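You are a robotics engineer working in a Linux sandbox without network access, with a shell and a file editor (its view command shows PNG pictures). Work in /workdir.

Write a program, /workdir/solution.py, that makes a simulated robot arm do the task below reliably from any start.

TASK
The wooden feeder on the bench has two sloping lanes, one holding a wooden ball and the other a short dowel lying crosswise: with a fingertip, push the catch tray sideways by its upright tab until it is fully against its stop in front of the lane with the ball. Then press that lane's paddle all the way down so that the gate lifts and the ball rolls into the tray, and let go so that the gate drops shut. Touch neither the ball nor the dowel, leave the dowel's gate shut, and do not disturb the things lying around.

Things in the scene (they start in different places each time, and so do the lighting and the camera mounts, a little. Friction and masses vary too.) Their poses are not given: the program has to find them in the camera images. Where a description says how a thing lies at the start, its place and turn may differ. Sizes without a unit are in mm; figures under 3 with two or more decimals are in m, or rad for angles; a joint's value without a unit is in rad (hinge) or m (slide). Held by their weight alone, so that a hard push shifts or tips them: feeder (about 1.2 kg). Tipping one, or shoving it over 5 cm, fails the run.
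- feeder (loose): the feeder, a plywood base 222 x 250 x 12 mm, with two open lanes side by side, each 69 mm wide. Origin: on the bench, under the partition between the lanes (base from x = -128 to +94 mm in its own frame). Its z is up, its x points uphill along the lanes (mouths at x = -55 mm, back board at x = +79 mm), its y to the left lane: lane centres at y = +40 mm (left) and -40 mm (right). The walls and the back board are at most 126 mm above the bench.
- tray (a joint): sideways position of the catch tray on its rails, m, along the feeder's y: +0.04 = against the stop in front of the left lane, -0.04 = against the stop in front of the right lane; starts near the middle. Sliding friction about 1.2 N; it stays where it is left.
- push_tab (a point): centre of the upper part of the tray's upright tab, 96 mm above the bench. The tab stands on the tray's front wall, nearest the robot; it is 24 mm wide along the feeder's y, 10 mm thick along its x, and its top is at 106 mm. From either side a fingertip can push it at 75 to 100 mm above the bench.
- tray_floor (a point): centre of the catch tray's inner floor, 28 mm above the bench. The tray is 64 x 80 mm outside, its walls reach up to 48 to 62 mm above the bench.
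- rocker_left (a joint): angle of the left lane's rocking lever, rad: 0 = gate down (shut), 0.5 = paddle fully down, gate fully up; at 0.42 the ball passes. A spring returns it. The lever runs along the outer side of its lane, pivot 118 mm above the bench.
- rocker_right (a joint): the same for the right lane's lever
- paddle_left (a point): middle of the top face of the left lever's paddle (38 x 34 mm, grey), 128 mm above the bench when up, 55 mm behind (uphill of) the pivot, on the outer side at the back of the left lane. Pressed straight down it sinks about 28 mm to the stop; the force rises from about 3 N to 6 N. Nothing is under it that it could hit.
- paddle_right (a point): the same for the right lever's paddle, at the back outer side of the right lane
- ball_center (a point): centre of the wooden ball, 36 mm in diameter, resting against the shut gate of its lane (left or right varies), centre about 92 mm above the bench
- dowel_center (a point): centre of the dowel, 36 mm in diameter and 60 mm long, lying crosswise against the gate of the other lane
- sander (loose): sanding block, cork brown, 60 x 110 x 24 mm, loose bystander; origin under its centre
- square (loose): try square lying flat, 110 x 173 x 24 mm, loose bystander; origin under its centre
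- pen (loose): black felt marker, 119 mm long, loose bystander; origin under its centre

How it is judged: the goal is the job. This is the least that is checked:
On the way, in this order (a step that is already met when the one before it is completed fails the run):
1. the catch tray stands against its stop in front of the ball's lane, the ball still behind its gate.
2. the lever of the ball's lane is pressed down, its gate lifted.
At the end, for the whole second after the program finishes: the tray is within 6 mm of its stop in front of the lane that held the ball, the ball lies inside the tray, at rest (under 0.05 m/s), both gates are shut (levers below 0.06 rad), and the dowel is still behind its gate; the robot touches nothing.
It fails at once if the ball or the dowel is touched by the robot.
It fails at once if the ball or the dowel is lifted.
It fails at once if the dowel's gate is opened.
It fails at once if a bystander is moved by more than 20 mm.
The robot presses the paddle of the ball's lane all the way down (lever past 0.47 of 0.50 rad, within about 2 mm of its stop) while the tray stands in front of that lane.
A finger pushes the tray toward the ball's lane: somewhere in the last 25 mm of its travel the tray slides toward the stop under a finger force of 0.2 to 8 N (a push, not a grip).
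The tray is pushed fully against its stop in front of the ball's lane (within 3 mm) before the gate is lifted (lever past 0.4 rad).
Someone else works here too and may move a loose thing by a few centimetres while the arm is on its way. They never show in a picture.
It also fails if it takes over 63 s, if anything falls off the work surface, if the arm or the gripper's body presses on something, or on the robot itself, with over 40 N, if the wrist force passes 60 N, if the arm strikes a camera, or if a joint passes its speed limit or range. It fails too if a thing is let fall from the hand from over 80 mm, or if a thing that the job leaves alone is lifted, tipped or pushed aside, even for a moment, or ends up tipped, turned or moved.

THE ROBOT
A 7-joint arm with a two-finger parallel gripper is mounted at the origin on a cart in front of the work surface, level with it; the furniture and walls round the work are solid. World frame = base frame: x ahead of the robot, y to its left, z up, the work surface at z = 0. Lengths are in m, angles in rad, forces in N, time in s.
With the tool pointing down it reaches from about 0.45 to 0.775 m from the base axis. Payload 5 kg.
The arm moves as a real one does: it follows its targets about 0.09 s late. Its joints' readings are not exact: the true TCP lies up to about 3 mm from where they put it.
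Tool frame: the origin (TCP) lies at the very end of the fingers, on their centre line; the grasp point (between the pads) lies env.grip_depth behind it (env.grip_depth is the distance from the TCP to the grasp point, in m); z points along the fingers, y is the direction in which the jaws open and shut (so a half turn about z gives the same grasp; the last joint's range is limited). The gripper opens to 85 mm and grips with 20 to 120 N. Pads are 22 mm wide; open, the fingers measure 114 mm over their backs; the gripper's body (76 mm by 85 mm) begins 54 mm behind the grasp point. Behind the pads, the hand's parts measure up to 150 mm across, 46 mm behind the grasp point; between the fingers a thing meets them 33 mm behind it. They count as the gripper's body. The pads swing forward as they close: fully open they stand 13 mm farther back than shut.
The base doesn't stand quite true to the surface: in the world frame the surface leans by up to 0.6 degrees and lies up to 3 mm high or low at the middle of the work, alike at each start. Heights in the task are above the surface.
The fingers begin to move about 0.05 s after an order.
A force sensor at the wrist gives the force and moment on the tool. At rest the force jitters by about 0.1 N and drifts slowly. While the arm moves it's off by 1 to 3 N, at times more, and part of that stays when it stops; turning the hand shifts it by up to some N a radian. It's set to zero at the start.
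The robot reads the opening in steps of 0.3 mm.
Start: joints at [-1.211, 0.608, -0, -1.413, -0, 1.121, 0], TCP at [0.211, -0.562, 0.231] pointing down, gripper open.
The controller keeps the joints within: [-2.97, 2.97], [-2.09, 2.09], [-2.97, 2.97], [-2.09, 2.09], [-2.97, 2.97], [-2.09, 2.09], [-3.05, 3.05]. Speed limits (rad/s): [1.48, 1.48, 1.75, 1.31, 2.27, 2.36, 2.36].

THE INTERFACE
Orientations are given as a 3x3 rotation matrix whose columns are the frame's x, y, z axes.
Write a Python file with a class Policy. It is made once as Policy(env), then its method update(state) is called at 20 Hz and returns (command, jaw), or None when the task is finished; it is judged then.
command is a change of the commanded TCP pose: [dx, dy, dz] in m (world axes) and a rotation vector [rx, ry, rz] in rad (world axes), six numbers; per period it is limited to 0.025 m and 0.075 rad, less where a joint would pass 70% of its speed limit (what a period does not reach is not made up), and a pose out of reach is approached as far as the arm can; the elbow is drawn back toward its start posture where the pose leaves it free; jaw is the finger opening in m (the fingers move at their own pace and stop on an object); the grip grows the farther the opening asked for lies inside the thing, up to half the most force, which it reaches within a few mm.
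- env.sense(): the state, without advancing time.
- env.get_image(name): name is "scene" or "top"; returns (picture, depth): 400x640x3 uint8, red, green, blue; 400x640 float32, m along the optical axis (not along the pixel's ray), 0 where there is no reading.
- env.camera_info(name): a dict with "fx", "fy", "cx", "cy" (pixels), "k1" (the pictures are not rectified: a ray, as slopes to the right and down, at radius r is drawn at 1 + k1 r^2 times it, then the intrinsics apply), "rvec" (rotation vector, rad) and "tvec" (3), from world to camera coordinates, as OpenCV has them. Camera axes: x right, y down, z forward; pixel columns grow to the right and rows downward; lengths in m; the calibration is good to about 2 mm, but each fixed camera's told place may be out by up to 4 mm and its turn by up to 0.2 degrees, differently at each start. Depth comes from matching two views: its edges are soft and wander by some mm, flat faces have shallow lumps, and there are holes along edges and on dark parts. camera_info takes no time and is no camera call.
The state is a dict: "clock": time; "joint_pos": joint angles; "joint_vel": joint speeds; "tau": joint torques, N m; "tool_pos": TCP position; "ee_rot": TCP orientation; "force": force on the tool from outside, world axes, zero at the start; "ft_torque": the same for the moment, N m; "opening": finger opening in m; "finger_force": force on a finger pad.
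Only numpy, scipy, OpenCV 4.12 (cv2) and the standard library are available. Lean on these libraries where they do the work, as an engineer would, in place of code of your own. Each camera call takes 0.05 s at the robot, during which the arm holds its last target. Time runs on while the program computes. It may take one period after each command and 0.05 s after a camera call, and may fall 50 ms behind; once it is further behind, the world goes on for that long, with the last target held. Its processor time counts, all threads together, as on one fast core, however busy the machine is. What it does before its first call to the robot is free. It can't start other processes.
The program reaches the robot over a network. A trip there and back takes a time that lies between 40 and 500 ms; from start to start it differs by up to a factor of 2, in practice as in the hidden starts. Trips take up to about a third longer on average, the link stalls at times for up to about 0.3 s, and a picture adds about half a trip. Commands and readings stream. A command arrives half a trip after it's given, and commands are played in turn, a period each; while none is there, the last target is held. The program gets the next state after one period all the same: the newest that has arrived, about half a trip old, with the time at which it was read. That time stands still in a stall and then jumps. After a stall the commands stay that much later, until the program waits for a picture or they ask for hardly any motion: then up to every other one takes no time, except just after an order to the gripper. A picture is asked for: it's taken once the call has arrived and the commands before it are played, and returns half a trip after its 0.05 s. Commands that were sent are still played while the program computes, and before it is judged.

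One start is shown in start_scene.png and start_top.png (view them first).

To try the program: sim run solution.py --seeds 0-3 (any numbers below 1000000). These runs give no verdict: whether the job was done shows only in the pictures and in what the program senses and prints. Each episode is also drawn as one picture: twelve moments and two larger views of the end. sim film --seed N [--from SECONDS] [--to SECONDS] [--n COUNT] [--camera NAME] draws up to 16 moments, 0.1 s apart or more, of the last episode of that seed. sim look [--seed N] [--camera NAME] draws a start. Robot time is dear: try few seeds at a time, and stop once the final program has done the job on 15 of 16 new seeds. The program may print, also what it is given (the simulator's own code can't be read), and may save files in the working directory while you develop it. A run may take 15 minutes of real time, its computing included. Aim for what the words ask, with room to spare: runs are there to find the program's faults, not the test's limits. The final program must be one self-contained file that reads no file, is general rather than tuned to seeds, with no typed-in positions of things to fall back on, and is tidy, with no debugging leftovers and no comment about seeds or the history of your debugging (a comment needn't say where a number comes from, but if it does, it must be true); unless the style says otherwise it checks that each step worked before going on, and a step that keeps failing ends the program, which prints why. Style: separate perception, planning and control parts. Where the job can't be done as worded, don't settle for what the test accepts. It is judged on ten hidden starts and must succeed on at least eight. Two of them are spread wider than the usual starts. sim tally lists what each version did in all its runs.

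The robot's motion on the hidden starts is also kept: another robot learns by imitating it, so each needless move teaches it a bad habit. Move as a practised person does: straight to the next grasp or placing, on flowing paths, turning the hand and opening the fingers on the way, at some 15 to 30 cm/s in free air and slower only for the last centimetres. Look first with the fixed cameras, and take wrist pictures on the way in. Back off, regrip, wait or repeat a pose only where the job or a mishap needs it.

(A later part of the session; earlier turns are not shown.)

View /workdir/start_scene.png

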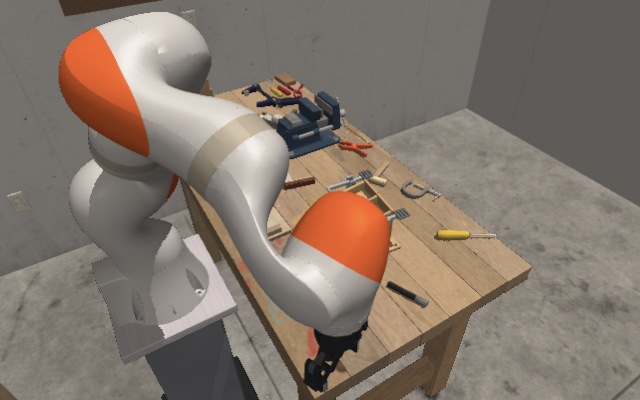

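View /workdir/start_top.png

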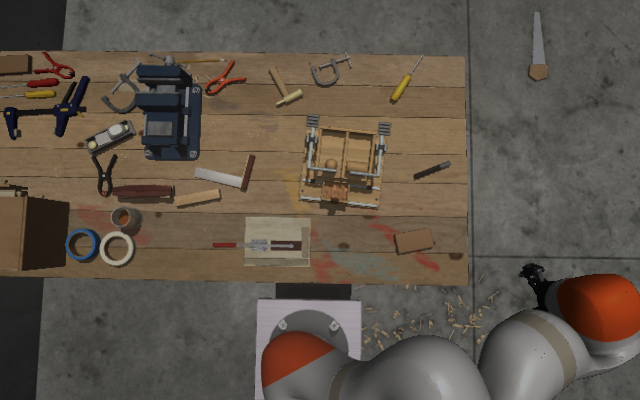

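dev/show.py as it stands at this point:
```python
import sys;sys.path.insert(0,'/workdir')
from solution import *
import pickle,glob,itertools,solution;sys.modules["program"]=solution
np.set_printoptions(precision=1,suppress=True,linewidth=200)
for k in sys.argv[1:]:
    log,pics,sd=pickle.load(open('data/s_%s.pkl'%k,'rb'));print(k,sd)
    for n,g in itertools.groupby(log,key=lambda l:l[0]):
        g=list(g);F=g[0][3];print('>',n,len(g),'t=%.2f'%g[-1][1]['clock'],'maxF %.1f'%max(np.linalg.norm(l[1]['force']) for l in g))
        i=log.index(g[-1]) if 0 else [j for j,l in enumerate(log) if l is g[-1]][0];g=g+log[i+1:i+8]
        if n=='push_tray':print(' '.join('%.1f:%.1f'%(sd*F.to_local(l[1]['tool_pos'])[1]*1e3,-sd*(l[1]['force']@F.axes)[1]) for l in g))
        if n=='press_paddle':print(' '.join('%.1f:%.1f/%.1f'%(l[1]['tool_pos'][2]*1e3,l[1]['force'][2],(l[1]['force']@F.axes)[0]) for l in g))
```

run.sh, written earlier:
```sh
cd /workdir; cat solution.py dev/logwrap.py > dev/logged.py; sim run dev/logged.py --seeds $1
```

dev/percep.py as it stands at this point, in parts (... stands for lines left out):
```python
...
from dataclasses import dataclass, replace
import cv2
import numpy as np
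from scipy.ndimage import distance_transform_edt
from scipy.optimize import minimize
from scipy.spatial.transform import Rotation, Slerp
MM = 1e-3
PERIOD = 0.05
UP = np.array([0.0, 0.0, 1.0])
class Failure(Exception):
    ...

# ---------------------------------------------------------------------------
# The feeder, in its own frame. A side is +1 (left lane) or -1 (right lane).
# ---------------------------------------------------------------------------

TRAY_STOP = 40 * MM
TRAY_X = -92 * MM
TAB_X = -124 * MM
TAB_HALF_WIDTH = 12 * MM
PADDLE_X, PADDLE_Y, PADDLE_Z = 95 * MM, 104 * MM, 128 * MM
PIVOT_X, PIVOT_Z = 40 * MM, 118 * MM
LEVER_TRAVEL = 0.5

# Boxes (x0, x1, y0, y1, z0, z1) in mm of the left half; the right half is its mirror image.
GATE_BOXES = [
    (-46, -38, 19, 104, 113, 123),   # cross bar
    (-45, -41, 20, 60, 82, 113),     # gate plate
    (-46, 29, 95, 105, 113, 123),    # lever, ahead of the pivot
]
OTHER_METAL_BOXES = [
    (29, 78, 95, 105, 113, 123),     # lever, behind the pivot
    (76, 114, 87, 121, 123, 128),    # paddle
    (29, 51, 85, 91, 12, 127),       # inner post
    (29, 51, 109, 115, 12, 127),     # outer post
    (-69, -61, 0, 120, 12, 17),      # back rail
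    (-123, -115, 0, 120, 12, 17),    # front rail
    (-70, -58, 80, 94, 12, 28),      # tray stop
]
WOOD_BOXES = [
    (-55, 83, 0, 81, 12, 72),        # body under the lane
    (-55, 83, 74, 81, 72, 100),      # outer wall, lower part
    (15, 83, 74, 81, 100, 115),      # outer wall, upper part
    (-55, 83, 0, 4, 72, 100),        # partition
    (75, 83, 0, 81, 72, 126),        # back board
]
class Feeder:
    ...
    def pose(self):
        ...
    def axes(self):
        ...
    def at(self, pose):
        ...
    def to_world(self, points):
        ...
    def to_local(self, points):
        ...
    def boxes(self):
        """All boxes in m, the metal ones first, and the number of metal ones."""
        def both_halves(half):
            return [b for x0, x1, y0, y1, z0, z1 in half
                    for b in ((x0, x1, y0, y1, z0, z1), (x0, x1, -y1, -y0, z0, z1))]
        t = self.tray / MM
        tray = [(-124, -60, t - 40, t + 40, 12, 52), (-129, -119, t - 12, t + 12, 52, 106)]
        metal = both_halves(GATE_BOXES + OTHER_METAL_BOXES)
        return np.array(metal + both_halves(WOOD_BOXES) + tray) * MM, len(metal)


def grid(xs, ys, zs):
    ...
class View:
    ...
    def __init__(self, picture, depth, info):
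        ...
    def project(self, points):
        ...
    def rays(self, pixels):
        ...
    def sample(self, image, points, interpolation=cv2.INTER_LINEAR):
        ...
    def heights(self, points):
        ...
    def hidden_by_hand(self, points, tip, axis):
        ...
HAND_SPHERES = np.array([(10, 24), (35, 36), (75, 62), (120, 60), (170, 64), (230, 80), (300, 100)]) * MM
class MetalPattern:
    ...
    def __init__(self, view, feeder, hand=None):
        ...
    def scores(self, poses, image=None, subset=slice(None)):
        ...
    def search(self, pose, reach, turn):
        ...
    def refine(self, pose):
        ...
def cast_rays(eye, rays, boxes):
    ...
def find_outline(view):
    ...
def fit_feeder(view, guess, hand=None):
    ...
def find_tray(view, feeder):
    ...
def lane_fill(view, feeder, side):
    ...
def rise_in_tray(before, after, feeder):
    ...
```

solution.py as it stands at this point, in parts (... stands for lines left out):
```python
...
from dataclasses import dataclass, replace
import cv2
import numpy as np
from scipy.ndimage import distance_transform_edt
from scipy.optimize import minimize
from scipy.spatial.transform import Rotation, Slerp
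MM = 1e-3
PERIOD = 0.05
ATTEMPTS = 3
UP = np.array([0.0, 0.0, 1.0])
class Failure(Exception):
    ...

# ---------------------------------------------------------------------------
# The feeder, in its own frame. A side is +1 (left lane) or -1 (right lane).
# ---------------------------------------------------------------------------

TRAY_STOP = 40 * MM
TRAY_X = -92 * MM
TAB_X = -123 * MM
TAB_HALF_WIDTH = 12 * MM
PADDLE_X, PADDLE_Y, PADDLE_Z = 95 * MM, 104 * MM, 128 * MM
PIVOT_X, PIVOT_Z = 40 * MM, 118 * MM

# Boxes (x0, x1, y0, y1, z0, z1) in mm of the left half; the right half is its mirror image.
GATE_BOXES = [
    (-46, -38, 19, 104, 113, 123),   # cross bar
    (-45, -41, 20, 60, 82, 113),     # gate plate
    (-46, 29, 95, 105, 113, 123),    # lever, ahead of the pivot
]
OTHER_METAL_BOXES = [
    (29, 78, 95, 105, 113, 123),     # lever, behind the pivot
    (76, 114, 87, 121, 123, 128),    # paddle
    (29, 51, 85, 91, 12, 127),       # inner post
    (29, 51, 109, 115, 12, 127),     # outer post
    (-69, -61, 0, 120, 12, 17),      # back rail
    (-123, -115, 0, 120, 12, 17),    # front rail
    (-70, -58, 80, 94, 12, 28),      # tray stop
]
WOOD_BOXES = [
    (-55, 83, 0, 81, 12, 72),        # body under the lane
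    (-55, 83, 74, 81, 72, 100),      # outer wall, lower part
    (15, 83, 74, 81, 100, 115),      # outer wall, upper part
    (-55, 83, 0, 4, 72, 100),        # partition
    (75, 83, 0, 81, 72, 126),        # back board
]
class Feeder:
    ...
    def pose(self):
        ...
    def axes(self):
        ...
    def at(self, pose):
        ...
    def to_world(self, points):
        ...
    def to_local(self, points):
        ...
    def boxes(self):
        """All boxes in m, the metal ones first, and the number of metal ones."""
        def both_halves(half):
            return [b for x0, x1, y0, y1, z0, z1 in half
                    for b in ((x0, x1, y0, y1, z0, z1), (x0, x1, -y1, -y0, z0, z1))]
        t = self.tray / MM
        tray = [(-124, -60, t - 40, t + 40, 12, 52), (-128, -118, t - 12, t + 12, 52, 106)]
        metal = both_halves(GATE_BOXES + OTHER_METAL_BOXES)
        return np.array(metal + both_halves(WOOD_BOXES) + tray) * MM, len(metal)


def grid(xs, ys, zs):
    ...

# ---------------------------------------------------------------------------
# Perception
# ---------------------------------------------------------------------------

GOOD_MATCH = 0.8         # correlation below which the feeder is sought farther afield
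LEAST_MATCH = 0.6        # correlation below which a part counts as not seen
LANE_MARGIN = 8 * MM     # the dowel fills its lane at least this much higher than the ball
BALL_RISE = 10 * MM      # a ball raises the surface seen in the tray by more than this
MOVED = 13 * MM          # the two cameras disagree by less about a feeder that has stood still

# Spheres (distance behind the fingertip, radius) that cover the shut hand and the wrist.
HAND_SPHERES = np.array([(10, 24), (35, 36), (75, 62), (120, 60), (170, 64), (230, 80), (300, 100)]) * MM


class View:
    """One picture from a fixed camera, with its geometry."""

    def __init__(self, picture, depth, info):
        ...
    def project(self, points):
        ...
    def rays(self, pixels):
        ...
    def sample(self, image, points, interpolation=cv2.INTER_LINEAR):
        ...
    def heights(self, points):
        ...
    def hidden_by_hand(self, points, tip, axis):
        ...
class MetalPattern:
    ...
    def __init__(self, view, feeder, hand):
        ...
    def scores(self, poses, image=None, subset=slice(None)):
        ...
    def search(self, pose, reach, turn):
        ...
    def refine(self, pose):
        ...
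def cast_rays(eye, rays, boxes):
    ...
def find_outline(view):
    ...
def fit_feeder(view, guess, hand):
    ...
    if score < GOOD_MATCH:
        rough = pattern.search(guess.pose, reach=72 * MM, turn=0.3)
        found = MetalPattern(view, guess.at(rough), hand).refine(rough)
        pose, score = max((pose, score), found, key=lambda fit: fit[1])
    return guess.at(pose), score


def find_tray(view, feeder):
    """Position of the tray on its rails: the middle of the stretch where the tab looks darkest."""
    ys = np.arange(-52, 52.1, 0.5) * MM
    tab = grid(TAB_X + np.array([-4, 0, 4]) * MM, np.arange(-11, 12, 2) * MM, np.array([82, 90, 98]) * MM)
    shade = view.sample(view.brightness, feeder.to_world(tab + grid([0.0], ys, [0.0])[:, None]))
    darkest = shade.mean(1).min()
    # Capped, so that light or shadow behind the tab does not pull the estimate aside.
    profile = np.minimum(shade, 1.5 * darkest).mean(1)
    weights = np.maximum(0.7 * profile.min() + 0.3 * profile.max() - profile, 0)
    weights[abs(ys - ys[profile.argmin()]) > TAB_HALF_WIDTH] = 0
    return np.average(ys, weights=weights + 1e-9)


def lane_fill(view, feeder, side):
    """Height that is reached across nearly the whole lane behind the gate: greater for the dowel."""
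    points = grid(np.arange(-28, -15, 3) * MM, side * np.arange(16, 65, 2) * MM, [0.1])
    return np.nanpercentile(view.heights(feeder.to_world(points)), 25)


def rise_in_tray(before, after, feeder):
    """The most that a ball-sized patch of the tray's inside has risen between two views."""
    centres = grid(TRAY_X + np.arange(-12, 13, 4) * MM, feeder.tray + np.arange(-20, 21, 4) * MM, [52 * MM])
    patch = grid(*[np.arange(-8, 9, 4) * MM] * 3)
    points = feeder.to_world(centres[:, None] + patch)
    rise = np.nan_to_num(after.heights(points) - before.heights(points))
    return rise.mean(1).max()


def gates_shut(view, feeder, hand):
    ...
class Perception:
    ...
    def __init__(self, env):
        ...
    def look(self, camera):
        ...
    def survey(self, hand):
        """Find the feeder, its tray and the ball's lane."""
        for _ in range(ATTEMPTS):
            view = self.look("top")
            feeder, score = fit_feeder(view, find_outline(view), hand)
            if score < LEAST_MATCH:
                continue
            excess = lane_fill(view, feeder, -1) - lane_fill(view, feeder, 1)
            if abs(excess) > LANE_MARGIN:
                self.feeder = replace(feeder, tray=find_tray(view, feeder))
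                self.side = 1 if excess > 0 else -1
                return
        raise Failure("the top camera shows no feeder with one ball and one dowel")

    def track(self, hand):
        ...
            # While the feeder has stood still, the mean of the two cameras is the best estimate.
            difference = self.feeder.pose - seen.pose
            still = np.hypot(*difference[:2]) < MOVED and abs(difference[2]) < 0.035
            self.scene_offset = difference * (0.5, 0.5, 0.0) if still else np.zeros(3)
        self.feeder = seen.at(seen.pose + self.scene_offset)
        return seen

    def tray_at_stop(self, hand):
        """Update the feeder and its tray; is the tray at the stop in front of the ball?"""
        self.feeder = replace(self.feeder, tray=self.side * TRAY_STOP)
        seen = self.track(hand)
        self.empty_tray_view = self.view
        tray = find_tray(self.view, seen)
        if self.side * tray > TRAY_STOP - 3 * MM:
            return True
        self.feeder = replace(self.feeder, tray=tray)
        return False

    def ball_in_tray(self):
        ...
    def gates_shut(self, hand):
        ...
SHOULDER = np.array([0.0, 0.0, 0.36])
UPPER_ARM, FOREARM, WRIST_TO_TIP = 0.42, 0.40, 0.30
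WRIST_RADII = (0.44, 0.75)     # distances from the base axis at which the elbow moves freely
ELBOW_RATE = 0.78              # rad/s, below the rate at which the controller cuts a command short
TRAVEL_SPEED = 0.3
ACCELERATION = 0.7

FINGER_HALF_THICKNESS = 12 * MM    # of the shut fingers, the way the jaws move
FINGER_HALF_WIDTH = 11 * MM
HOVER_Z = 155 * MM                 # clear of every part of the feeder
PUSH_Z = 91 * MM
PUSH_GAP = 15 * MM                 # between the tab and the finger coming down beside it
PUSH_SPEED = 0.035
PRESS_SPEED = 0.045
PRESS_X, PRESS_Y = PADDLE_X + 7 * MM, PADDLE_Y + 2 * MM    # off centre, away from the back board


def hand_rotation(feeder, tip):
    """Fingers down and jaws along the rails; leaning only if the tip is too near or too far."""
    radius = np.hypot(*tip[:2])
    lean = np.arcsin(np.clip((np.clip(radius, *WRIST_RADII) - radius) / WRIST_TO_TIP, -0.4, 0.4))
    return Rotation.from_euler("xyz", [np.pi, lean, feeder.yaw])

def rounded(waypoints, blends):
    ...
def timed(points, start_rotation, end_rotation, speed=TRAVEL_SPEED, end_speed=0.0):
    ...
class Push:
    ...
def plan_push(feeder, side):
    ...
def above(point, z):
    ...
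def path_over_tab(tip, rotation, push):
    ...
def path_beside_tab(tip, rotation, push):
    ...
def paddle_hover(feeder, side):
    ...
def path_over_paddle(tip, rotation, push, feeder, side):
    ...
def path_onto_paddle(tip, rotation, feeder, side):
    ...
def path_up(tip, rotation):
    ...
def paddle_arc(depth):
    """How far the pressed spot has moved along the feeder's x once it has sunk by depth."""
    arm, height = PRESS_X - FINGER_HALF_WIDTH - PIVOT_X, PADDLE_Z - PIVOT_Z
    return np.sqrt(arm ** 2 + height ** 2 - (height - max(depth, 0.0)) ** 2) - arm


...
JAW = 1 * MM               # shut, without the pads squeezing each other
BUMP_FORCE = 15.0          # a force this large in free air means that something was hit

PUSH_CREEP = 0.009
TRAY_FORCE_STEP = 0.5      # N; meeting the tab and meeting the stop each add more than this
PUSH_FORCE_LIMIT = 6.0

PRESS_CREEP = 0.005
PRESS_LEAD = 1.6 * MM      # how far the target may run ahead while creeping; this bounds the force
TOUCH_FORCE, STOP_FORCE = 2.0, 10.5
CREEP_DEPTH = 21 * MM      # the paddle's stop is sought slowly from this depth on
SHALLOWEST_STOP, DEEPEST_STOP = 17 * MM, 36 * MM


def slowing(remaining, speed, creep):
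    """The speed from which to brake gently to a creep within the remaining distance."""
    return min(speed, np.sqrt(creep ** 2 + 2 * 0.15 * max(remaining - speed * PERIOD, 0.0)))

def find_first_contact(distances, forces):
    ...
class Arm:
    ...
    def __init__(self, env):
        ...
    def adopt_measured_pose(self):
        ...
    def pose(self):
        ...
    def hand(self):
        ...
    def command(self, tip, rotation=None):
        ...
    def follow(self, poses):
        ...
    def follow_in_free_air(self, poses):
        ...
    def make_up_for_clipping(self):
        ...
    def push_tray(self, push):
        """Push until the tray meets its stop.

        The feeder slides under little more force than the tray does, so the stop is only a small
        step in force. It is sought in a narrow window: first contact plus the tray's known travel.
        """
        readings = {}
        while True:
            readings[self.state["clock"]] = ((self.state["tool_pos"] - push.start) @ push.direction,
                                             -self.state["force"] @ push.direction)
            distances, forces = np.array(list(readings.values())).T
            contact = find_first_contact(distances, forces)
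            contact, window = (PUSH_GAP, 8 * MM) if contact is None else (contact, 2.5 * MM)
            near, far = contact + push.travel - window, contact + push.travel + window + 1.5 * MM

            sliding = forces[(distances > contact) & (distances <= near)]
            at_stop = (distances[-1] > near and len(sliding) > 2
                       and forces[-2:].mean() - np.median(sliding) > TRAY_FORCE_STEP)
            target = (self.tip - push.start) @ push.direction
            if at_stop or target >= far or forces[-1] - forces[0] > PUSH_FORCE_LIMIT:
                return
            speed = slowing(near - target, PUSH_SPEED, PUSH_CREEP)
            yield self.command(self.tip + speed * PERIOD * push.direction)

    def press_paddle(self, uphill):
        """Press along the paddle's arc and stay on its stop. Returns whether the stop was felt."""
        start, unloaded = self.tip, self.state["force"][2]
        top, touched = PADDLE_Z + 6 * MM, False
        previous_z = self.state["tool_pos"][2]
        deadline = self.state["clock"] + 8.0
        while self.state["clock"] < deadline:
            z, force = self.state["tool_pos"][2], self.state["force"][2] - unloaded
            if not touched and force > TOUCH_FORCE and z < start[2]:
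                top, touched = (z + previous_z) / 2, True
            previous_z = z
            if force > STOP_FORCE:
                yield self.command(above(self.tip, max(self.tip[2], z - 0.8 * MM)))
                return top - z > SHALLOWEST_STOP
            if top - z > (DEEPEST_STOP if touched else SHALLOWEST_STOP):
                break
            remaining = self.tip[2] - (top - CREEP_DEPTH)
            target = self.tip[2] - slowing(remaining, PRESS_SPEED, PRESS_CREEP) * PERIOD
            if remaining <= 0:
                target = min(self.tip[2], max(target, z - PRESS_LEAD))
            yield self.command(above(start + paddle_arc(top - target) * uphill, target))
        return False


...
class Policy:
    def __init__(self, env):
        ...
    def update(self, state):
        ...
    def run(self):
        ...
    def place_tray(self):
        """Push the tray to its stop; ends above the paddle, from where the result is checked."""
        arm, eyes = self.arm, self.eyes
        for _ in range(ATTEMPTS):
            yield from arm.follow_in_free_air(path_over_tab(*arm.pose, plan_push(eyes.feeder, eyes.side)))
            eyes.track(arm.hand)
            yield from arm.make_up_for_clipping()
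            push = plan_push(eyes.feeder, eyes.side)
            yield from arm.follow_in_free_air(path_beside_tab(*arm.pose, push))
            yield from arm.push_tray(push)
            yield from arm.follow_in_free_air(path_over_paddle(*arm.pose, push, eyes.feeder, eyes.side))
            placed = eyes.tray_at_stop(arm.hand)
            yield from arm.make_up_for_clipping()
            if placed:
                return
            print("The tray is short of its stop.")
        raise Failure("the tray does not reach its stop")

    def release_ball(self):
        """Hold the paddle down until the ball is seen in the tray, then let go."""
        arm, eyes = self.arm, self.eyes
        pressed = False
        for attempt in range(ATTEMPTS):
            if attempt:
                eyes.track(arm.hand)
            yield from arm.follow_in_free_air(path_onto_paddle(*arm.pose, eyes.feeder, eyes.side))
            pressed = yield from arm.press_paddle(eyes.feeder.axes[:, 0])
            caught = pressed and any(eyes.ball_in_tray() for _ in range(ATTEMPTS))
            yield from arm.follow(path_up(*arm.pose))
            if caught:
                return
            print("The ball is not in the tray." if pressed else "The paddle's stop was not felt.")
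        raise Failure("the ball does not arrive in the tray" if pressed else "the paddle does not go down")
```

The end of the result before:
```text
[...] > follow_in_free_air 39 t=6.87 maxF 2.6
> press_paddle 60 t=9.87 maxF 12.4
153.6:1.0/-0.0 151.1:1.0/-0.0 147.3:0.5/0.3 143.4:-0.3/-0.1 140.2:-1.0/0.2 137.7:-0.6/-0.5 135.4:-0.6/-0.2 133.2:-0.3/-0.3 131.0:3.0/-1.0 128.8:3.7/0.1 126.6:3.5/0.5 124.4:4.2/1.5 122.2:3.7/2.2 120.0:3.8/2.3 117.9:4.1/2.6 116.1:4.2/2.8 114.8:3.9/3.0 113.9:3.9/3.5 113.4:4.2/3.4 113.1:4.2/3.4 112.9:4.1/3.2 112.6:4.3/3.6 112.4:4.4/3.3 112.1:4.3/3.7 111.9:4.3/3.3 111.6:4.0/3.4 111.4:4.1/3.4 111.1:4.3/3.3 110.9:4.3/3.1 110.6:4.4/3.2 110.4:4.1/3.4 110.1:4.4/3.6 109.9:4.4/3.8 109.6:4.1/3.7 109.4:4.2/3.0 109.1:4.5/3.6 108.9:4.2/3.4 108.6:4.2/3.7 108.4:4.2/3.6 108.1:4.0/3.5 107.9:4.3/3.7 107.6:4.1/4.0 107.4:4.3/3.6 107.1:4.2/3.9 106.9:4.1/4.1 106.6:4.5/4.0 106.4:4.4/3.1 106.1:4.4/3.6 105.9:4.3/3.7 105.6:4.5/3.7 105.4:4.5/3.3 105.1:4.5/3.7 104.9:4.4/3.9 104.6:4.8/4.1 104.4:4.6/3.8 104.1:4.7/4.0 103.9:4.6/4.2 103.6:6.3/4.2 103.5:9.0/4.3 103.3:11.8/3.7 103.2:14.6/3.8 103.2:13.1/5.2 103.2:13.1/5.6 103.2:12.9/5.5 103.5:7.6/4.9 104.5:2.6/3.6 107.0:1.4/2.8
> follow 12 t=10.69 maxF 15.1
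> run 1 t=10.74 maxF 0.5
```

```bash
cd /workdir; python3 - <<'E'
s=open('solution.py').read()
def rep(a,b):
    global s
    assert s.count(a)==1,a
    s=s.replace(a,b)
rep("PIVOT_X, PIVOT_Z = 40 * MM, 118 * MM\n","PADDLE_STROKE = 28 * MM\n")
rep("FINGER_HALF_WIDTH = 11 * MM\n","")
rep("away from the back board\n","away from the back board\nPRESS_ARM, PRESS_HEIGHT = 54 * MM, 11.5 * MM               # where the fingertip bears, from the pivot\n")
rep('''    arm, height = PRESS_X - FINGER_HALF_WIDTH - PIVOT_X, PADDLE_Z - PIVOT_Z
    return np.sqrt(arm ** 2 + height ** 2 - (height - max(depth, 0.0)) ** 2) - arm
''','''    return np.sqrt(PRESS_ARM ** 2 + PRESS_HEIGHT ** 2 - (PRESS_HEIGHT - max(depth, 0.0)) ** 2) - PRESS_ARM


def path_off_paddle(tip, rotation, uphill):
    """Rise along the paddle's arc, so that the fingertip does not drag the feeder, and on clear of it."""
    arc = [tip + (paddle_arc(depth) - paddle_arc(PADDLE_STROKE)) * uphill + (PADDLE_STROKE - depth) * UP
           for depth in np.linspace(PADDLE_STROKE, 0.0, 5)]
    waypoints = arc + [above(arc[-1], HOVER_Z + 5 * MM)]
    return timed(rounded(waypoints, [4 * MM] * 4), rotation, rotation, 0.15)
''')
rep("CREEP_DEPTH = 21","CREEP_DEPTH = 24")
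rep("TOUCH_FORCE, STOP_FORCE = 2.0, 10.5","TOUCH_FORCE, STOP_FORCE = 1.8, 10.5")
rep("SHALLOWEST_STOP, DEEPEST_STOP = 17 * MM, 36 * MM","SHALLOWEST_STOP, DEEPEST_STOP = 19 * MM, 38 * MM")
rep("def press_paddle(self, uphill):","def press_paddle(self, approach, uphill):")
rep('''        start, unloaded = self.tip, self.state["force"][2]
''','''        unloaded = self.state["force"][2]
        yield from self.follow_in_free_air(approach)
        start = self.tip
''')
rep('''            yield from arm.follow_in_free_air(path_onto_paddle(*arm.pose, eyes.feeder, eyes.side))
            pressed = yield from arm.press_paddle(eyes.feeder.axes[:, 0])
''','''            uphill = eyes.feeder.axes[:, 0]
            pressed = yield from arm.press_paddle(path_onto_paddle(*arm.pose, eyes.feeder, eyes.side), uphill)
''')
rep('''            yield from arm.follow(path_up(*arm.pose))
            if caught''','''            yield from arm.follow(path_off_paddle(*arm.pose, uphill))
            if caught''')
open('solution.py','w').write(s)
E
sh dev/run.sh 4-11 | grep -v drawn
```

```text
seed 4: ran (11.52 s, 0.1 s of it while the program computed)
  peaks (forces smoothed over 0.04 s; joint_speed as a share of its limit): {'wrist_N': 15.63, 'joint_speed': 0.59}
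  printed:
    Done: the ball is in the tray and both gates are shut.
    595_-19 side 1 fit(595.7,-19.4,-3.1|0.90) lane 110.3 lane 87.3 find 8.2 fit(597.2,-16.5,-2.3|0.94) fit(597.3,-15.5,-3.1|0.94) find 38.3 rise 24.8 fit(597.1,-15.6,-3.0|0.94)
seed 5: ran (12.22 s)
  peaks (forces smoothed over 0.04 s; joint_speed as a share of its limit): {'wrist_N': 15.97, 'joint_speed': 0.59}
  printed:
    Done: the ball is in the tray and both gates are shut.
    570_-98 side -1 fit(571.0,-98.8,4.8|0.88) lane 77.3 lane 103.0 find -8.4 fit(573.2,-96.1,5.5|0.93) fit(573.5,-96.9,5.9|0.93) find -40.8 rise 14.8 fit(572.9,-96.7,5.6|0.93)
seed 6: ran (12.53 s, 0.05 s of it while the program computed)
  peaks (forces smoothed over 0.04 s; joint_speed as a share of its limit): {'wrist_N': 17.63, 'joint_speed': 0.58}
  printed:
    Done: the ball is in the tray and both gates are shut.
    558_-74 side -1 fit(558.6,-74.2,-2.7|0.90) lane 91.5 lane 114.5 find -15.4 fit(560.8,-67.2,-2.5|0.94) fit(560.8,-67.9,-2.1|0.94) find -40.5 rise 21.4 fit(559.9,-67.5,-2.4|0.94)
seed 7: ran (11.9 s, 0.05 s of it while the program computed)
  peaks (forces smoothed over 0.04 s; joint_speed as a share of its limit): {'wrist_N': 18.55, 'joint_speed': 0.59}
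  printed:
    Done: the ball is in the tray and both gates are shut.
    577_-43 side 1 fit(577.2,-43.3,-7.3|0.91) lane 110.0 lane 97.9 find 12.3 fit(575.1,-41.6,-7.2|0.93) fit(574.8,-41.2,-7.6|0.94) find 38.2 rise 22.5 fit(574.6,-41.2,-7.6|0.94)
seed 8: ran (13.08 s, 0.05 s of it while the program computed)
  peaks (forces smoothed over 0.04 s; joint_speed as a share of its limit): {'wrist_N': 16.47, 'joint_speed': 0.59}
  printed:
    Done: the ball is in the tray and both gates are shut.
    600_-49 side -1 fit(600.4,-49.6,2.4|0.90) lane 100.3 lane 119.9 find 11.3 fit(606.9,-44.8,2.9|0.91) fit(606.8,-45.6,3.2|0.92) find -40.7 rise 27.7 fit(606.3,-45.7,3.1|0.92)
seed 9: ran (12.62 s)
  peaks (forces smoothed over 0.04 s; joint_speed as a share of its limit): {'wrist_N': 16.07, 'joint_speed': 0.59}
  printed:
    Done: the ball is in the tray and both gates are shut.
    584_2 side -1 fit(584.0,2.4,-3.0|0.90) lane 86.7 lane 111.8 find -11.6 fit(579.9,10.2,-2.6|0.92) fit(579.9,9.4,-2.2|0.92) find -42.7 rise 23.0 fit(579.5,9.6,-2.4|0.93)
seed 10: ran (12.38 s, 0.05 s of it while the program computed)
  peaks (forces smoothed over 0.04 s; joint_speed as a share of its limit): {'wrist_N': 15.87, 'joint_speed': 0.59}
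  printed:
    Done: the ball is in the tray and both gates are shut.
    589_-93 side -1 fit(589.7,-93.5,-7.9|0.94) lane 94.5 lane 107.4 find -2.3 fit(594.6,-87.0,-7.7|0.93) fit(594.7,-87.6,-7.3|0.92) find -37.9 rise 23.5 fit(594.5,-87.3,-7.4|0.92)
seed 11: ran (20.72 s, 0.05 s of it while the program computed)
  peaks (forces smoothed over 0.04 s; joint_speed as a share of its limit): {'wrist_N': 2.15, 'joint_speed': 0.6}
  printed:
    The tray is short of its stop.
    The tray is short of its stop.
    The tray is short of its stop.
    Stopped: the tray does not reach its stop.
    531_-152 side 1 fit(531.3,-152.7,-10.9|0.95) lane 106.3 lane 86.2 find 5.7 fit(532.6,-151.3,-10.7|0.95) fit(532.5,-150.5,-11.2|0.95) find 35.6 fit(532.4,-150.4,-11.2|0.95) fit(532.1,-146.8,-13.6|0.95) find 35.4 fit(531.8,-146.7,-13.4|0.95) fit(531.7,-143.1,-15.9|0.95) find 33.8
8 run
```

```bash
cd /workdir; python3 dev/show.py 531_-152 | grep -A1 push; cat > dev/e3.py <<'E'
import sys;sys.path.insert(0,'/workdir')
from solution import *
import pickle,glob,solution;sys.modules['program']=solution
np.set_printoptions(precision=1,suppress=True,linewidth=200)
def load():
    out=[]
    for f in sorted(glob.glob('data/s_*.pkl')):
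        log,pics,sd=pickle.load(open(f,'rb'));v=View(*pics[0][1],pics[0][2]);F,_=fit_feeder(v,find_outline(v),pics[0][3]);F=replace(F,tray=find_tray(v,F));r=[(v,F,pics[0][1][0])]
        G=F
        for i,p in enumerate(pics[1:]):
            v=View(*p[1],p[2]);G,_=fit_feeder(v,G if i==0 else replace(G,tray=sd*.04),p[3]);r.append((v,G,p[1][0]))
        out.append((f,sd,r))
    return out
if __name__=='__main__':
    A=[];B=[];C=[]
    for f,sd,r in load():
        v,G,im=r[2];P=grid([TAB_X],sd*.04+np.arange(40,-40,-.5)*MM,np.arange(130,40,-.5)*MM).reshape(160,180,3).transpose(1,0,2)
        uv=v.project(G.to_world(P)).astype('f4');o=cv2.remap(im,uv,None,cv2.INTER_CUBIC)[...,::-1].copy();o[:,80]=255;o[48,::3]=255;cv2.putText(o,'%.1f'%(sd*1e3*find_tray(v,G)),(0,15),0,.6,(255,0,0),2);A.append(o)
        v,G,im=r[0];P=G.to_world(grid(np.arange(20,-60,-1)*MM,np.arange(80,-80,-1)*MM,[.1]).reshape(80,160,3))
        B.append(cv2.remap(im,v.project(P).astype('f4'),None,cv2.INTER_CUBIC)[...,::-1]);C.append(cv2.applyColorMap(np.clip(np.nan_to_num(v.heights(P)-.06)/.07*255,0,255).astype('u1'),cv2.COLORMAP_TURBO))
    cv2.imwrite('a.png',cv2.resize(np.vstack([np.hstack(x[i:i+6]) for i in(0,6) for x in(A,B,C)]),None,fx=2,fy=2))
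E
python3 dev/e3.py
```

View /workdir/a.png

```text
> push_tray 38 t=4.93 maxF 2.5
-33.3:0.5 -33.0:0.8 -31.9:1.0 -30.1:0.6 -28.1:0.0 -26.2:-0.1 -24.5:-0.4 -22.7:-0.1 -21.0:2.4 -19.3:1.8 -17.6:1.6 -15.8:1.0 -14.1:1.2 -12.3:1.1 -10.6:1.4 -8.8:1.2 -7.1:0.9 -5.3:1.3 -3.5:1.1 -1.8:1.2 -0.1:1.7 1.7:1.9 3.4:1.4 5.1:0.8 6.6:1.0 7.7:1.3 8.4:1.3 8.9:1.0 9.4:1.0 9.8:1.1 10.3:1.6 10.7:1.3 11.2:1.2 11.6:1.4 12.1:1.3 12.5:1.3 13.0:1.2 13.4:1.4 13.9:2.1 14.3:2.0 14.8:2.2 15.2:1.2 15.0:-1.0 14.0:-0.7 12.3:0.5
--
> push_tray 39 t=11.12 maxF 2.6
-3.4:0.8 -3.1:1.2 -2.0:0.4 -0.2:0.1 1.8:-0.3 3.6:-0.2 5.0:-0.5 6.0:0.0 6.7:0.1 7.2:0.1 7.6:-0.2 8.0:-0.2 8.5:0.0 8.9:-0.3 9.4:0.2 9.8:-0.0 10.3:0.2 10.7:0.0 11.2:-0.1 11.7:0.2 12.1:0.1 12.5:0.1 13.0:0.0 13.5:0.8 13.8:2.0 14.2:1.8 14.7:1.7 15.1:1.7 15.6:2.3 16.0:1.9 16.5:2.0 16.9:2.1 17.4:2.2 17.8:2.1 18.3:2.3 18.7:2.0 19.2:2.4 19.6:2.0 20.1:2.2 20.5:2.1 21.0:2.3 21.4:2.0 21.8:1.6 21.7:-0.4 20.7:-0.3 19.0:0.2
--
> push_tray 40 t=17.35 maxF 2.7
-3.5:0.4 -3.2:1.5 -2.2:0.8 -0.3:-0.2 1.6:-0.7 3.4:-0.8 4.9:-0.4 5.9:0.1 6.6:-0.2 7.1:0.2 7.6:0.4 8.0:0.2 8.5:-0.1 8.9:-0.2 9.4:-0.4 9.8:0.0 10.3:0.1 10.7:0.1 11.2:0.3 11.6:-0.1 12.1:0.1 12.5:-0.1 13.0:0.3 13.4:0.2 13.9:1.0 14.2:2.4 14.7:2.0 15.1:2.2 15.5:2.3 16.0:2.0 16.4:1.8 16.9:2.1 17.4:1.9 17.8:2.1 18.2:2.3 18.7:2.1 19.2:2.5 19.6:2.3 20.1:2.3 20.5:2.3 21.0:2.3 21.4:2.6 21.9:2.3 22.3:1.4 22.1:-0.6 21.1:-0.4 19.4:1.0
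```

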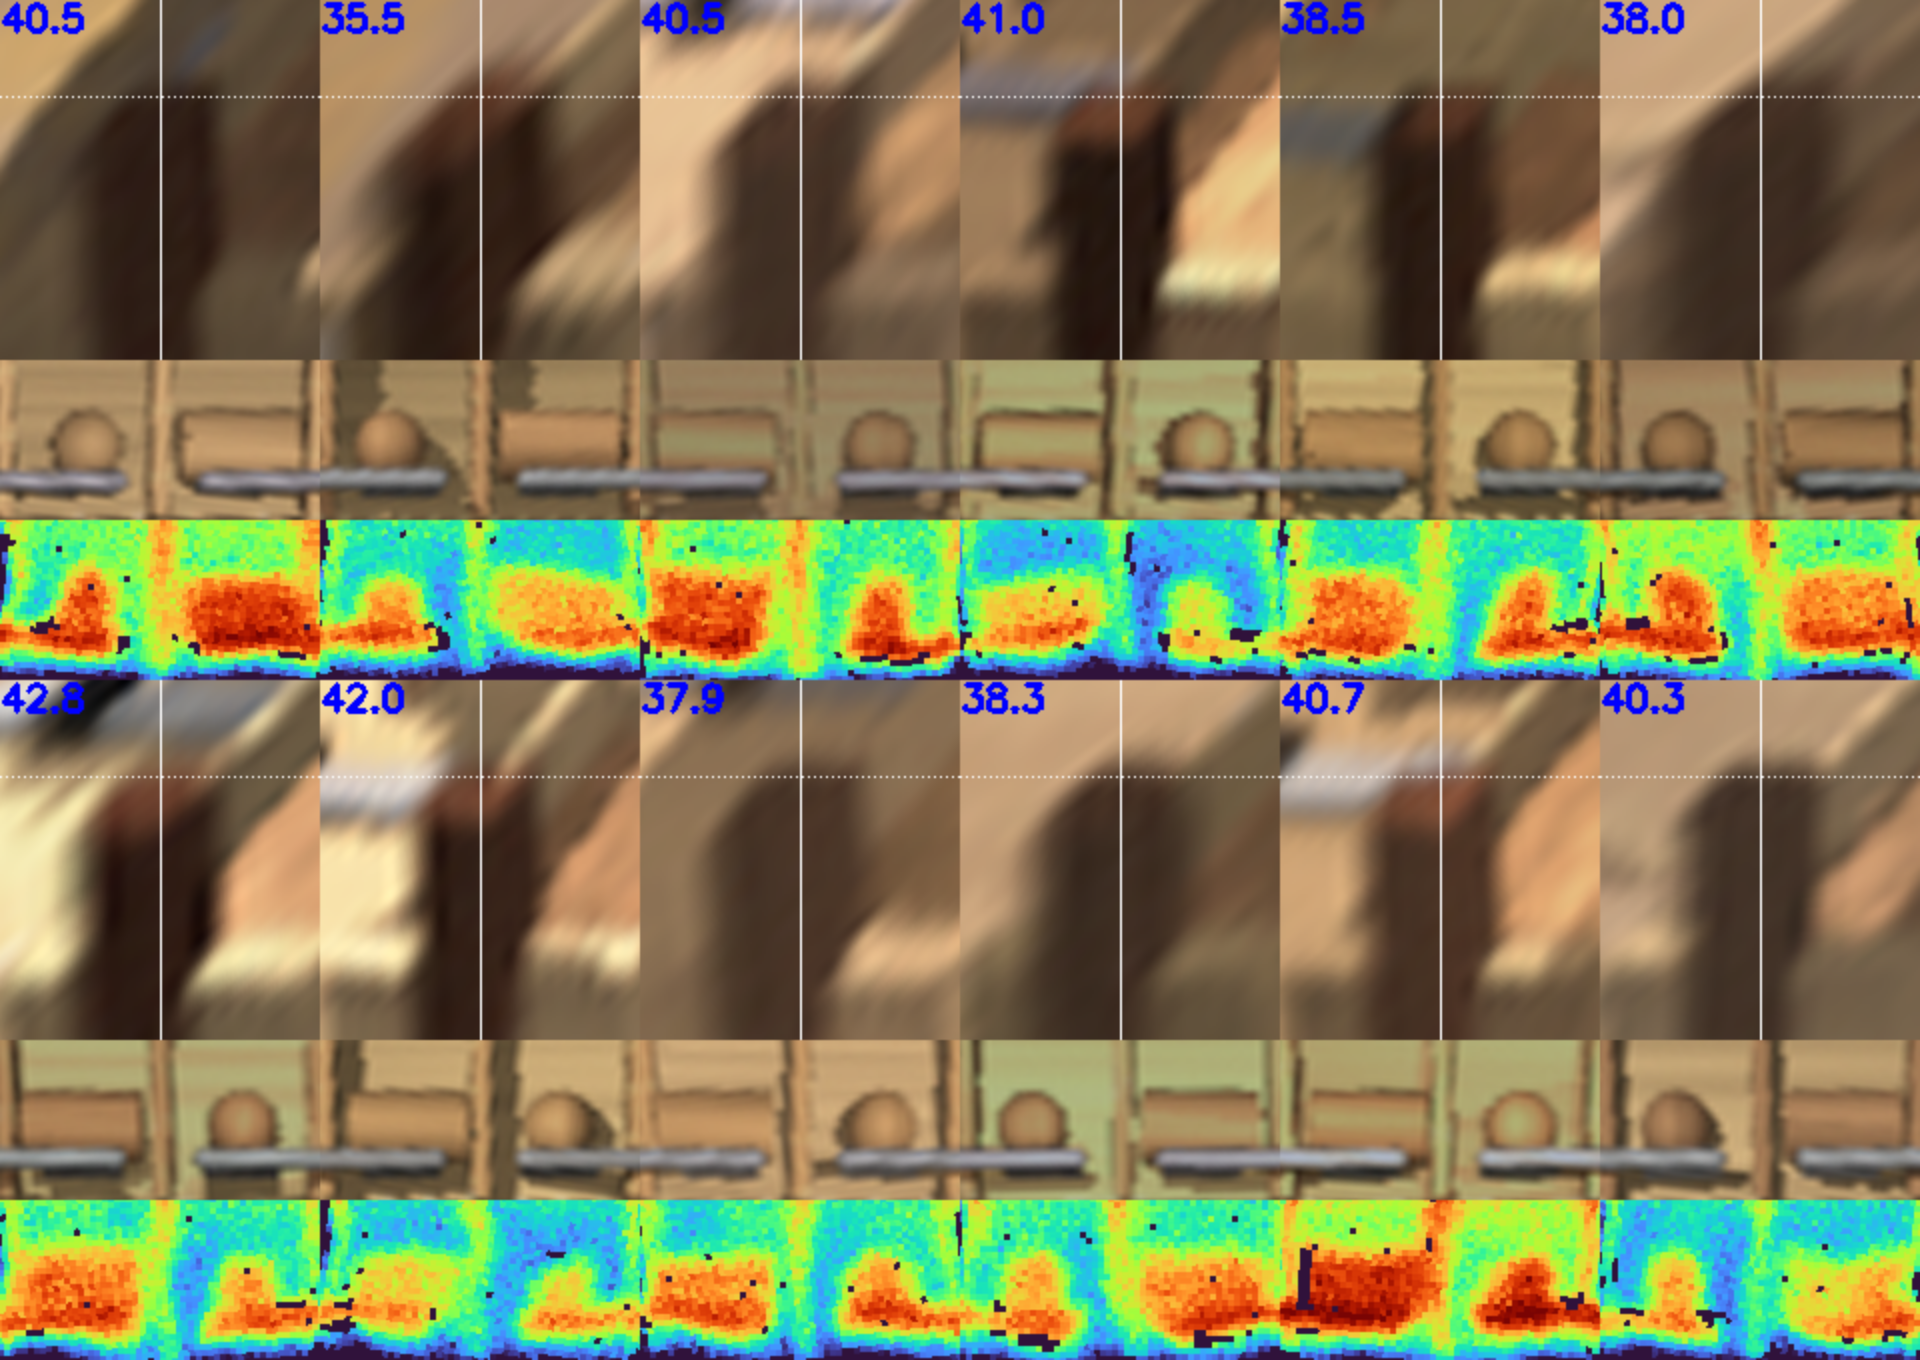

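```bash
cd /workdir; cat > dev/e4.py <<'E'
from e3 import *
D=load()
for xs in(range(-28,-15,3),range(-24,-9,2),range(-20,-7,2)):
  for y0,y1 in((16,65),(14,67),(18,63)):
    for nm,fn in(('p25',lambda h:np.nanpercentile(h,25)),('mean',np.nanmean),('p20-p85',lambda h:np.nanpercentile(h,20)-np.nanpercentile(h,85))):
        e=[]
        for f,sd,r in D:
            v,F,_=r[0];g=lambda s:fn(v.heights(F.to_world(grid(np.array(xs)*MM,s*np.arange(y0,y1,2)*MM,[.1]))))
            e.append((g(-sd)-g(sd))*1e3)
        print(xs,y0,nm,'%.1f %.1f min %.1f'%(np.mean(e),np.std(e),min(e)))
def ft(view,feeder,zs,cap,X,q):
    ys = np.arange(-56, 56.1, 0.5) * MM
    tab = grid(X*MM + np.array([-4, 0, 4]) * MM, np.arange(-11, 12, 2) * MM, np.array(zs) * MM)
    shade = view.sample(view.brightness, feeder.to_world(tab + grid([0.0], ys, [0.0])[:, None]))
    profile = np.minimum(shade, cap * shade.mean(1).min()).mean(1)
    weights = np.maximum((1-q) * profile.min() + q * profile.max() - profile, 0)
    weights[abs(ys - ys[profile.argmin()]) > .02] = 0
    return np.average(ys, weights=weights + 1e-9)
for zs in([82,90,98],[72,80,88],[60,68,76,84,92]):
  for cap in(1.25,1.5,2.5):
   for q in(.3,.6):
    e=np.array([ft(r[k][0],r[k][1],zs,cap,-123,q)-sd*.04 for f,sd,r in D for k in(2,-1)])*1e3
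    print(zs,cap,q,'%.1f %.1f'%(e.mean(),e.std()),e[::2])
# ball rise with no ball: the same scene position before and after, other lane
print([round(1e3*rise_in_tray(r[2][0],r[-1][0],r[2][1]),1) for f,sd,r in D])
E
python3 dev/e4.py
```

```text
range(-28, -15, 3) 16 p25 20.8 4.3 min 12.1
range(-28, -15, 3) 16 mean 12.5 3.5 min 5.3
range(-28, -15, 3) 16 p20-p85 19.5 2.4 min 16.0
range(-28, -15, 3) 14 p25 22.6 3.8 min 15.6
range(-28, -15, 3) 14 mean 13.4 3.4 min 6.6
range(-28, -15, 3) 14 p20-p85 20.3 2.2 min 16.7
range(-28, -15, 3) 18 p25 18.3 4.3 min 8.4
range(-28, -15, 3) 18 mean 11.3 3.5 min 3.7
range(-28, -15, 3) 18 p20-p85 17.2 3.2 min 11.2
range(-24, -9, 2) 16 p25 20.5 3.2 min 14.4
range(-24, -9, 2) 16 mean 12.8 3.3 min 5.8
range(-24, -9, 2) 16 p20-p85 17.5 2.4 min 12.3
range(-24, -9, 2) 14 p25 21.4 3.0 min 16.0
range(-24, -9, 2) 14 mean 13.6 3.2 min 6.9
range(-24, -9, 2) 14 p20-p85 18.2 2.6 min 13.3
range(-24, -9, 2) 18 p25 18.8 3.8 min 10.3
range(-24, -9, 2) 18 mean 11.7 3.4 min 4.3
range(-24, -9, 2) 18 p20-p85 16.2 2.4 min 11.2
range(-20, -7, 2) 16 p25 18.9 3.1 min 13.8
range(-20, -7, 2) 16 mean 12.6 3.5 min 5.8
range(-20, -7, 2) 16 p20-p85 14.8 3.2 min 8.5
range(-20, -7, 2) 14 p25 19.7 3.2 min 14.9
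range(-20, -7, 2) 14 mean 13.3 3.4 min 6.9
range(-20, -7, 2) 14 p20-p85 15.3 3.4 min 10.0
range(-20, -7, 2) 18 p25 17.6 3.7 min 9.9
range(-20, -7, 2) 18 mean 11.7 3.6 min 4.4
range(-20, -7, 2) 18 p20-p85 14.1 3.1 min 7.5
[82, 90, 98] 1.25 0.3 -1.0 2.2 [ 0.  -5.4 -0.5 -1.1  1.6 -2.4 -3.1 -1.8  1.9 -1.6 -0.8  0.2]
[82, 90, 98] 1.25 0.6 -0.9 2.2 [ 0.1 -5.5 -0.3 -1.1  1.6 -2.6 -2.6 -1.7  1.8 -1.6 -0.7  0.2]
[82, 90, 98] 1.5 0.3 -0.8 2.0 [ 0.5 -4.4 -0.5 -1.   1.5 -2.1 -2.9 -2.   1.9 -1.7 -0.7  0.3]
[82, 90, 98] 1.5 0.6 -0.8 2.0 [ 0.4 -4.7 -0.3 -1.   1.5 -2.6 -2.4 -1.8  1.7 -1.9 -0.6  0.3]
[82, 90, 98] 2.5 0.3 -1.2 2.3 [ 0.5 -5.5 -0.7 -0.1  0.8 -3.6 -2.6 -3.1  1.  -3.2 -0.1 -0.5]
[82, 90, 98] 2.5 0.6 -1.0 2.4 [-0.5 -4.7 -0.   0.1  1.  -4.6 -1.7 -2.3  2.4 -4.4  0.6 -1. ]
[72, 80, 88] 1.25 0.3 1.1 1.2 [ 0.6 -1.2  1.9  0.8  2.5  0.1 -0.1  0.6  3.2  1.   1.4  0.8]
[72, 80, 88] 1.25 0.6 1.1 1.3 [ 0.6 -1.3  2.   0.8  2.6 -0.3  0.1  0.6  3.1  0.8  1.4  0.8]
[72, 80, 88] 1.5 0.3 1.1 1.1 [ 0.9 -0.9  2.   0.8  2.2  0.1 -0.   0.2  2.8  0.5  1.5  1. ]
[72, 80, 88] 1.5 0.6 1.0 1.3 [ 0.7 -1.1  2.   0.8  2.2 -0.6  0.1  0.3  2.8  0.1  1.5  0.9]
[72, 80, 88] 2.5 0.3 0.8 1.5 [ 0.3 -1.1  1.9  1.6  1.6 -1.1  0.3 -0.6  2.  -1.2  1.9  0.8]
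[72, 80, 88] 2.5 0.6 0.6 1.8 [-1.  -1.8  2.   1.7  1.4 -1.6  0.5 -0.5  2.9 -1.8  2.   0.7]
[60, 68, 76, 84, 92] 1.25 0.3 1.8 0.9 [1.1 0.6 2.6 1.2 2.4 1.  0.9 1.  3.7 1.9 1.7 1.5]
[60, 68, 76, 84, 92] 1.25 0.6 1.7 1.0 [1.  0.4 2.7 1.2 2.4 0.6 0.9 1.  3.6 1.5 1.7 1.4]
[60, 68, 76, 84, 92] 1.5 0.3 1.8 0.9 [1.3 0.7 2.7 1.3 2.2 1.1 1.  0.6 3.5 1.6 1.7 1.7]
[60, 68, 76, 84, 92] 1.5 0.6 1.6 1.0 [1.1 0.4 2.7 1.3 2.2 0.3 1.  0.6 3.4 1.1 1.7 1.5]
[60, 68, 76, 84, 92] 2.5 0.3 1.6 1.2 [ 1.2  0.9  2.4  1.9  2.  -0.1  1.3 -0.   3.8  0.3  2.2  1.4]
[60, 68, 76, 84, 92] 2.5 0.6 1.3 1.5 [-0.2  0.1  2.5  2.   1.8 -0.8  1.3 -0.1  3.8 -0.6  2.4  1.1]
[np.float64(22.1), np.float64(9.6), np.float64(23.4), np.float64(17.6), np.float64(13.6), np.float64(23.8), np.float64(24.6), np.float64(17.5), np.float64(25.0), np.float64(22.5), np.float64(27.4), np.float64(21.6)]
```

```bash
cd /workdir; python3 - <<'E'
s=open('solution.py').read()
def rep(a,b):
    global s
    assert s.count(a)==1,a
    s=s.replace(a,b)
rep("TAB_X = -123","TAB_X = -124")
rep("(-128, -118, t","(-129, -119, t")
rep("def find_tray(view, feeder):","def find_tray(view, feeder, heights):")
rep("np.arange(-11, 12, 2) * MM, np.array([82, 90, 98]) * MM)","np.arange(-11, 12, 2) * MM, heights)")
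rep("np.arange(-52, 52.1, 0.5)","np.arange(-56, 56.1, 0.5)")
rep("weights[abs(ys - ys[profile.argmin()]) > TAB_HALF_WIDTH] = 0","weights[abs(ys - ys[profile.argmin()]) > 20 * MM] = 0")
rep("tray=find_tray(view, feeder))","tray=find_tray(view, feeder, TAB_TOP))")
rep("LANE_MARGIN = 8 * MM     # the dowel fills its lane at least this much higher than the ball","LANE_MARGIN = 8 * MM     # the ball's lane is at least this much more uneven than the dowel's")
rep("# Spheres (distance","""# Heights at which the tab is sampled when seen from above and from the side.
TAB_TOP = np.array([84, 92, 100]) * MM
TAB_FACE = np.array([60, 68, 76, 84, 92]) * MM

# Spheres (distance""")
a,b=s.index("def lane_fill"),s.index("def rise_in_tray")
s=s[:a]+'''def lane_relief(view, feeder, side):
    """How uneven the lane is just behind the gate: a dowel fills it evenly, a ball leaves gaps."""
    points = grid(np.arange(-28, -15, 3) * MM, side * np.arange(14, 67, 2) * MM, [0.1])
    low, high = np.nanpercentile(view.heights(feeder.to_world(points)), [20, 85])
    return high - low


'''+s[b:]
rep("lane_fill(view, feeder, -1) - lane_fill(view, feeder, 1)","lane_relief(view, feeder, 1) - lane_relief(view, feeder, -1)")
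rep("def tray_at_stop(self, hand):","def tray_at_stop(self, hand, tolerance):")
rep("find_tray(self.view, seen)","find_tray(self.view, seen, TAB_FACE)")
rep("TRAY_STOP - 3 * MM:","TRAY_STOP - tolerance:")
rep('''"""Push until the tray meets its stop.
''','''"""Push until the tray meets its stop. Returns whether the stop was felt.
''')
rep('''PUSH_FORCE_LIMIT:
                return
''','''PUSH_FORCE_LIMIT:
                return at_stop
''')
rep("            yield from arm.push_tray(push)","            felt = yield from arm.push_tray(push)")
rep("            placed = eyes.tray_at_stop(arm.hand)","""            # Touch is finer than the camera, so a stop that was felt needs only rough confirming.
            placed = eyes.tray_at_stop(arm.hand, tolerance=(5 if felt else 3) * MM)""")
open('solution.py','w').write(s)
E
sed -i 's/lane_fill/lane_relief/' dev/logwrap.py
cat > dev/stress.py <<'E'

_sv=Perception.survey
def _survey(self,hand):
    _sv(self,hand)
    global WRIST_RADII
    r=np.random.default_rng(int(self.feeder.x*1e6));a=r.uniform(0,6.28)
    d=np.array([.045*np.cos(a),.045*np.sin(a),r.uniform(-.15,.15)]);print('fake move',d)
    self.feeder=self.feeder.at(self.feeder.pose+d)
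    if r.random()<.6: WRIST_RADII=(.50,.64);print('lean')
Perception.survey=_survey
E
cat solution.py dev/logwrap.py dev/stress.py > dev/stressed.py
sh dev/run.sh 11 | grep -v drawn;  sim run dev/stressed.py --seeds 12-16 | grep -v drawn
```

```text
seed 11: ran (11.39 s, 0.05 s of it while the program computed)
  peaks (forces smoothed over 0.04 s; joint_speed as a share of its limit): {'wrist_N': 20.58, 'joint_speed': 0.58}
  printed:
    Done: the ball is in the tray and both gates are shut.
    531_-152 side 1 fit(531.3,-152.7,-10.9|0.95) lane 27.5 lane 5.3 find 6.1 fit(532.5,-151.3,-10.7|0.95) fit(532.4,-150.6,-11.1|0.95) find 38.9 rise 23.1 fit(532.5,-150.4,-11.2|0.95)
1 run
seed 12: ran (13.01 s, 0.39 s of it while the program computed)
  peaks (forces smoothed over 0.04 s; joint_speed as a share of its limit): {'wrist_N': 18.46, 'joint_speed': 0.54}
  printed:
    fake move [0.01646017 0.04188153 0.06709653]
    lean
    Done: the ball is in the tray and both gates are shut.
    598_15 side 1 fit(582.5,-26.6,6.7|0.94) lane 27.7 lane 6.8 find -1.3 fit(583.6,-28.9,7.1|0.94) fit(583.4,-28.0,6.7|0.94) find 39.3 rise 23.1 fit(582.9,-28.3,6.7|0.94)
seed 13: ran (13.03 s, 0.37 s of it while the program computed)
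  peaks (forces smoothed over 0.04 s; joint_speed as a share of its limit): {'wrist_N': 17.8, 'joint_speed': 0.51}
  printed:
    fake move [-0.02670775  0.03621734  0.12334044]
    lean
    Done: the ball is in the tray and both gates are shut.
    567_56 side 1 fit(593.9,20.6,-5.5|0.90) lane 25.5 lane 6.5 find -13.7 fit(592.5,23.9,-4.9|0.91) fit(592.3,25.2,-5.9|0.94) find 39.3 rise 26.0 fit(591.9,24.8,-5.7|0.94)
seed 14: ran (12.33 s, 0.28 s of it while the program computed)
  peaks (forces smoothed over 0.04 s; joint_speed as a share of its limit): {'wrist_N': 16.97, 'joint_speed': 0.59}
  printed:
    fake move [-0.03881855  0.02276226  0.09166485]
    Done: the ball is in the tray and both gates are shut.
    572_18 side 1 fit(611.1,-4.1,-0.7|0.93) lane 27.7 lane 6.9 find 9.5 fit(613.5,-1.9,-0.0|0.89) fit(613.8,-0.8,-0.7|0.91) find 42.3 rise 19.4 fit(613.0,-1.1,-0.4|0.91)
seed 15: ran (12.43 s, 0.05 s of it while the program computed)
  peaks (forces smoothed over 0.04 s; joint_speed as a share of its limit): {'wrist_N': 18.12, 'joint_speed': 0.52}
  printed:
    fake move [-0.02687965 -0.03608995  0.12048355]
    lean
    Done: the ball is in the tray and both gates are shut.
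    511_-149 side 1 fit(538.8,-113.4,-10.4|0.91) lane 26.6 lane 7.0 find 2.6 fit(542.2,-115.0,-10.5|0.94) fit(542.2,-113.8,-11.0|0.96) find 40.7 rise 24.6 fit(541.6,-113.8,-10.7|0.96)
seed 16: ran (12.83 s, 0.28 s of it while the program computed)
  peaks (forces smoothed over 0.04 s; joint_speed as a share of its limit): {'wrist_N': 18.81, 'joint_speed': 0.55}
  printed:
    fake move [-0.01891369  0.04083224  0.07070979]
    lean
    Done: the ball is in the tray and both gates are shut.
    517_-142 side 1 fit(536.7,-183.8,-3.4|0.90) lane 29.4 lane 4.2 find -7.7 fit(542.2,-175.7,-3.3|0.95) fit(542.3,-175.6,-3.5|0.94) find 38.2 rise 24.1 fit(541.6,-175.8,-3.2|0.95)
5 run
```

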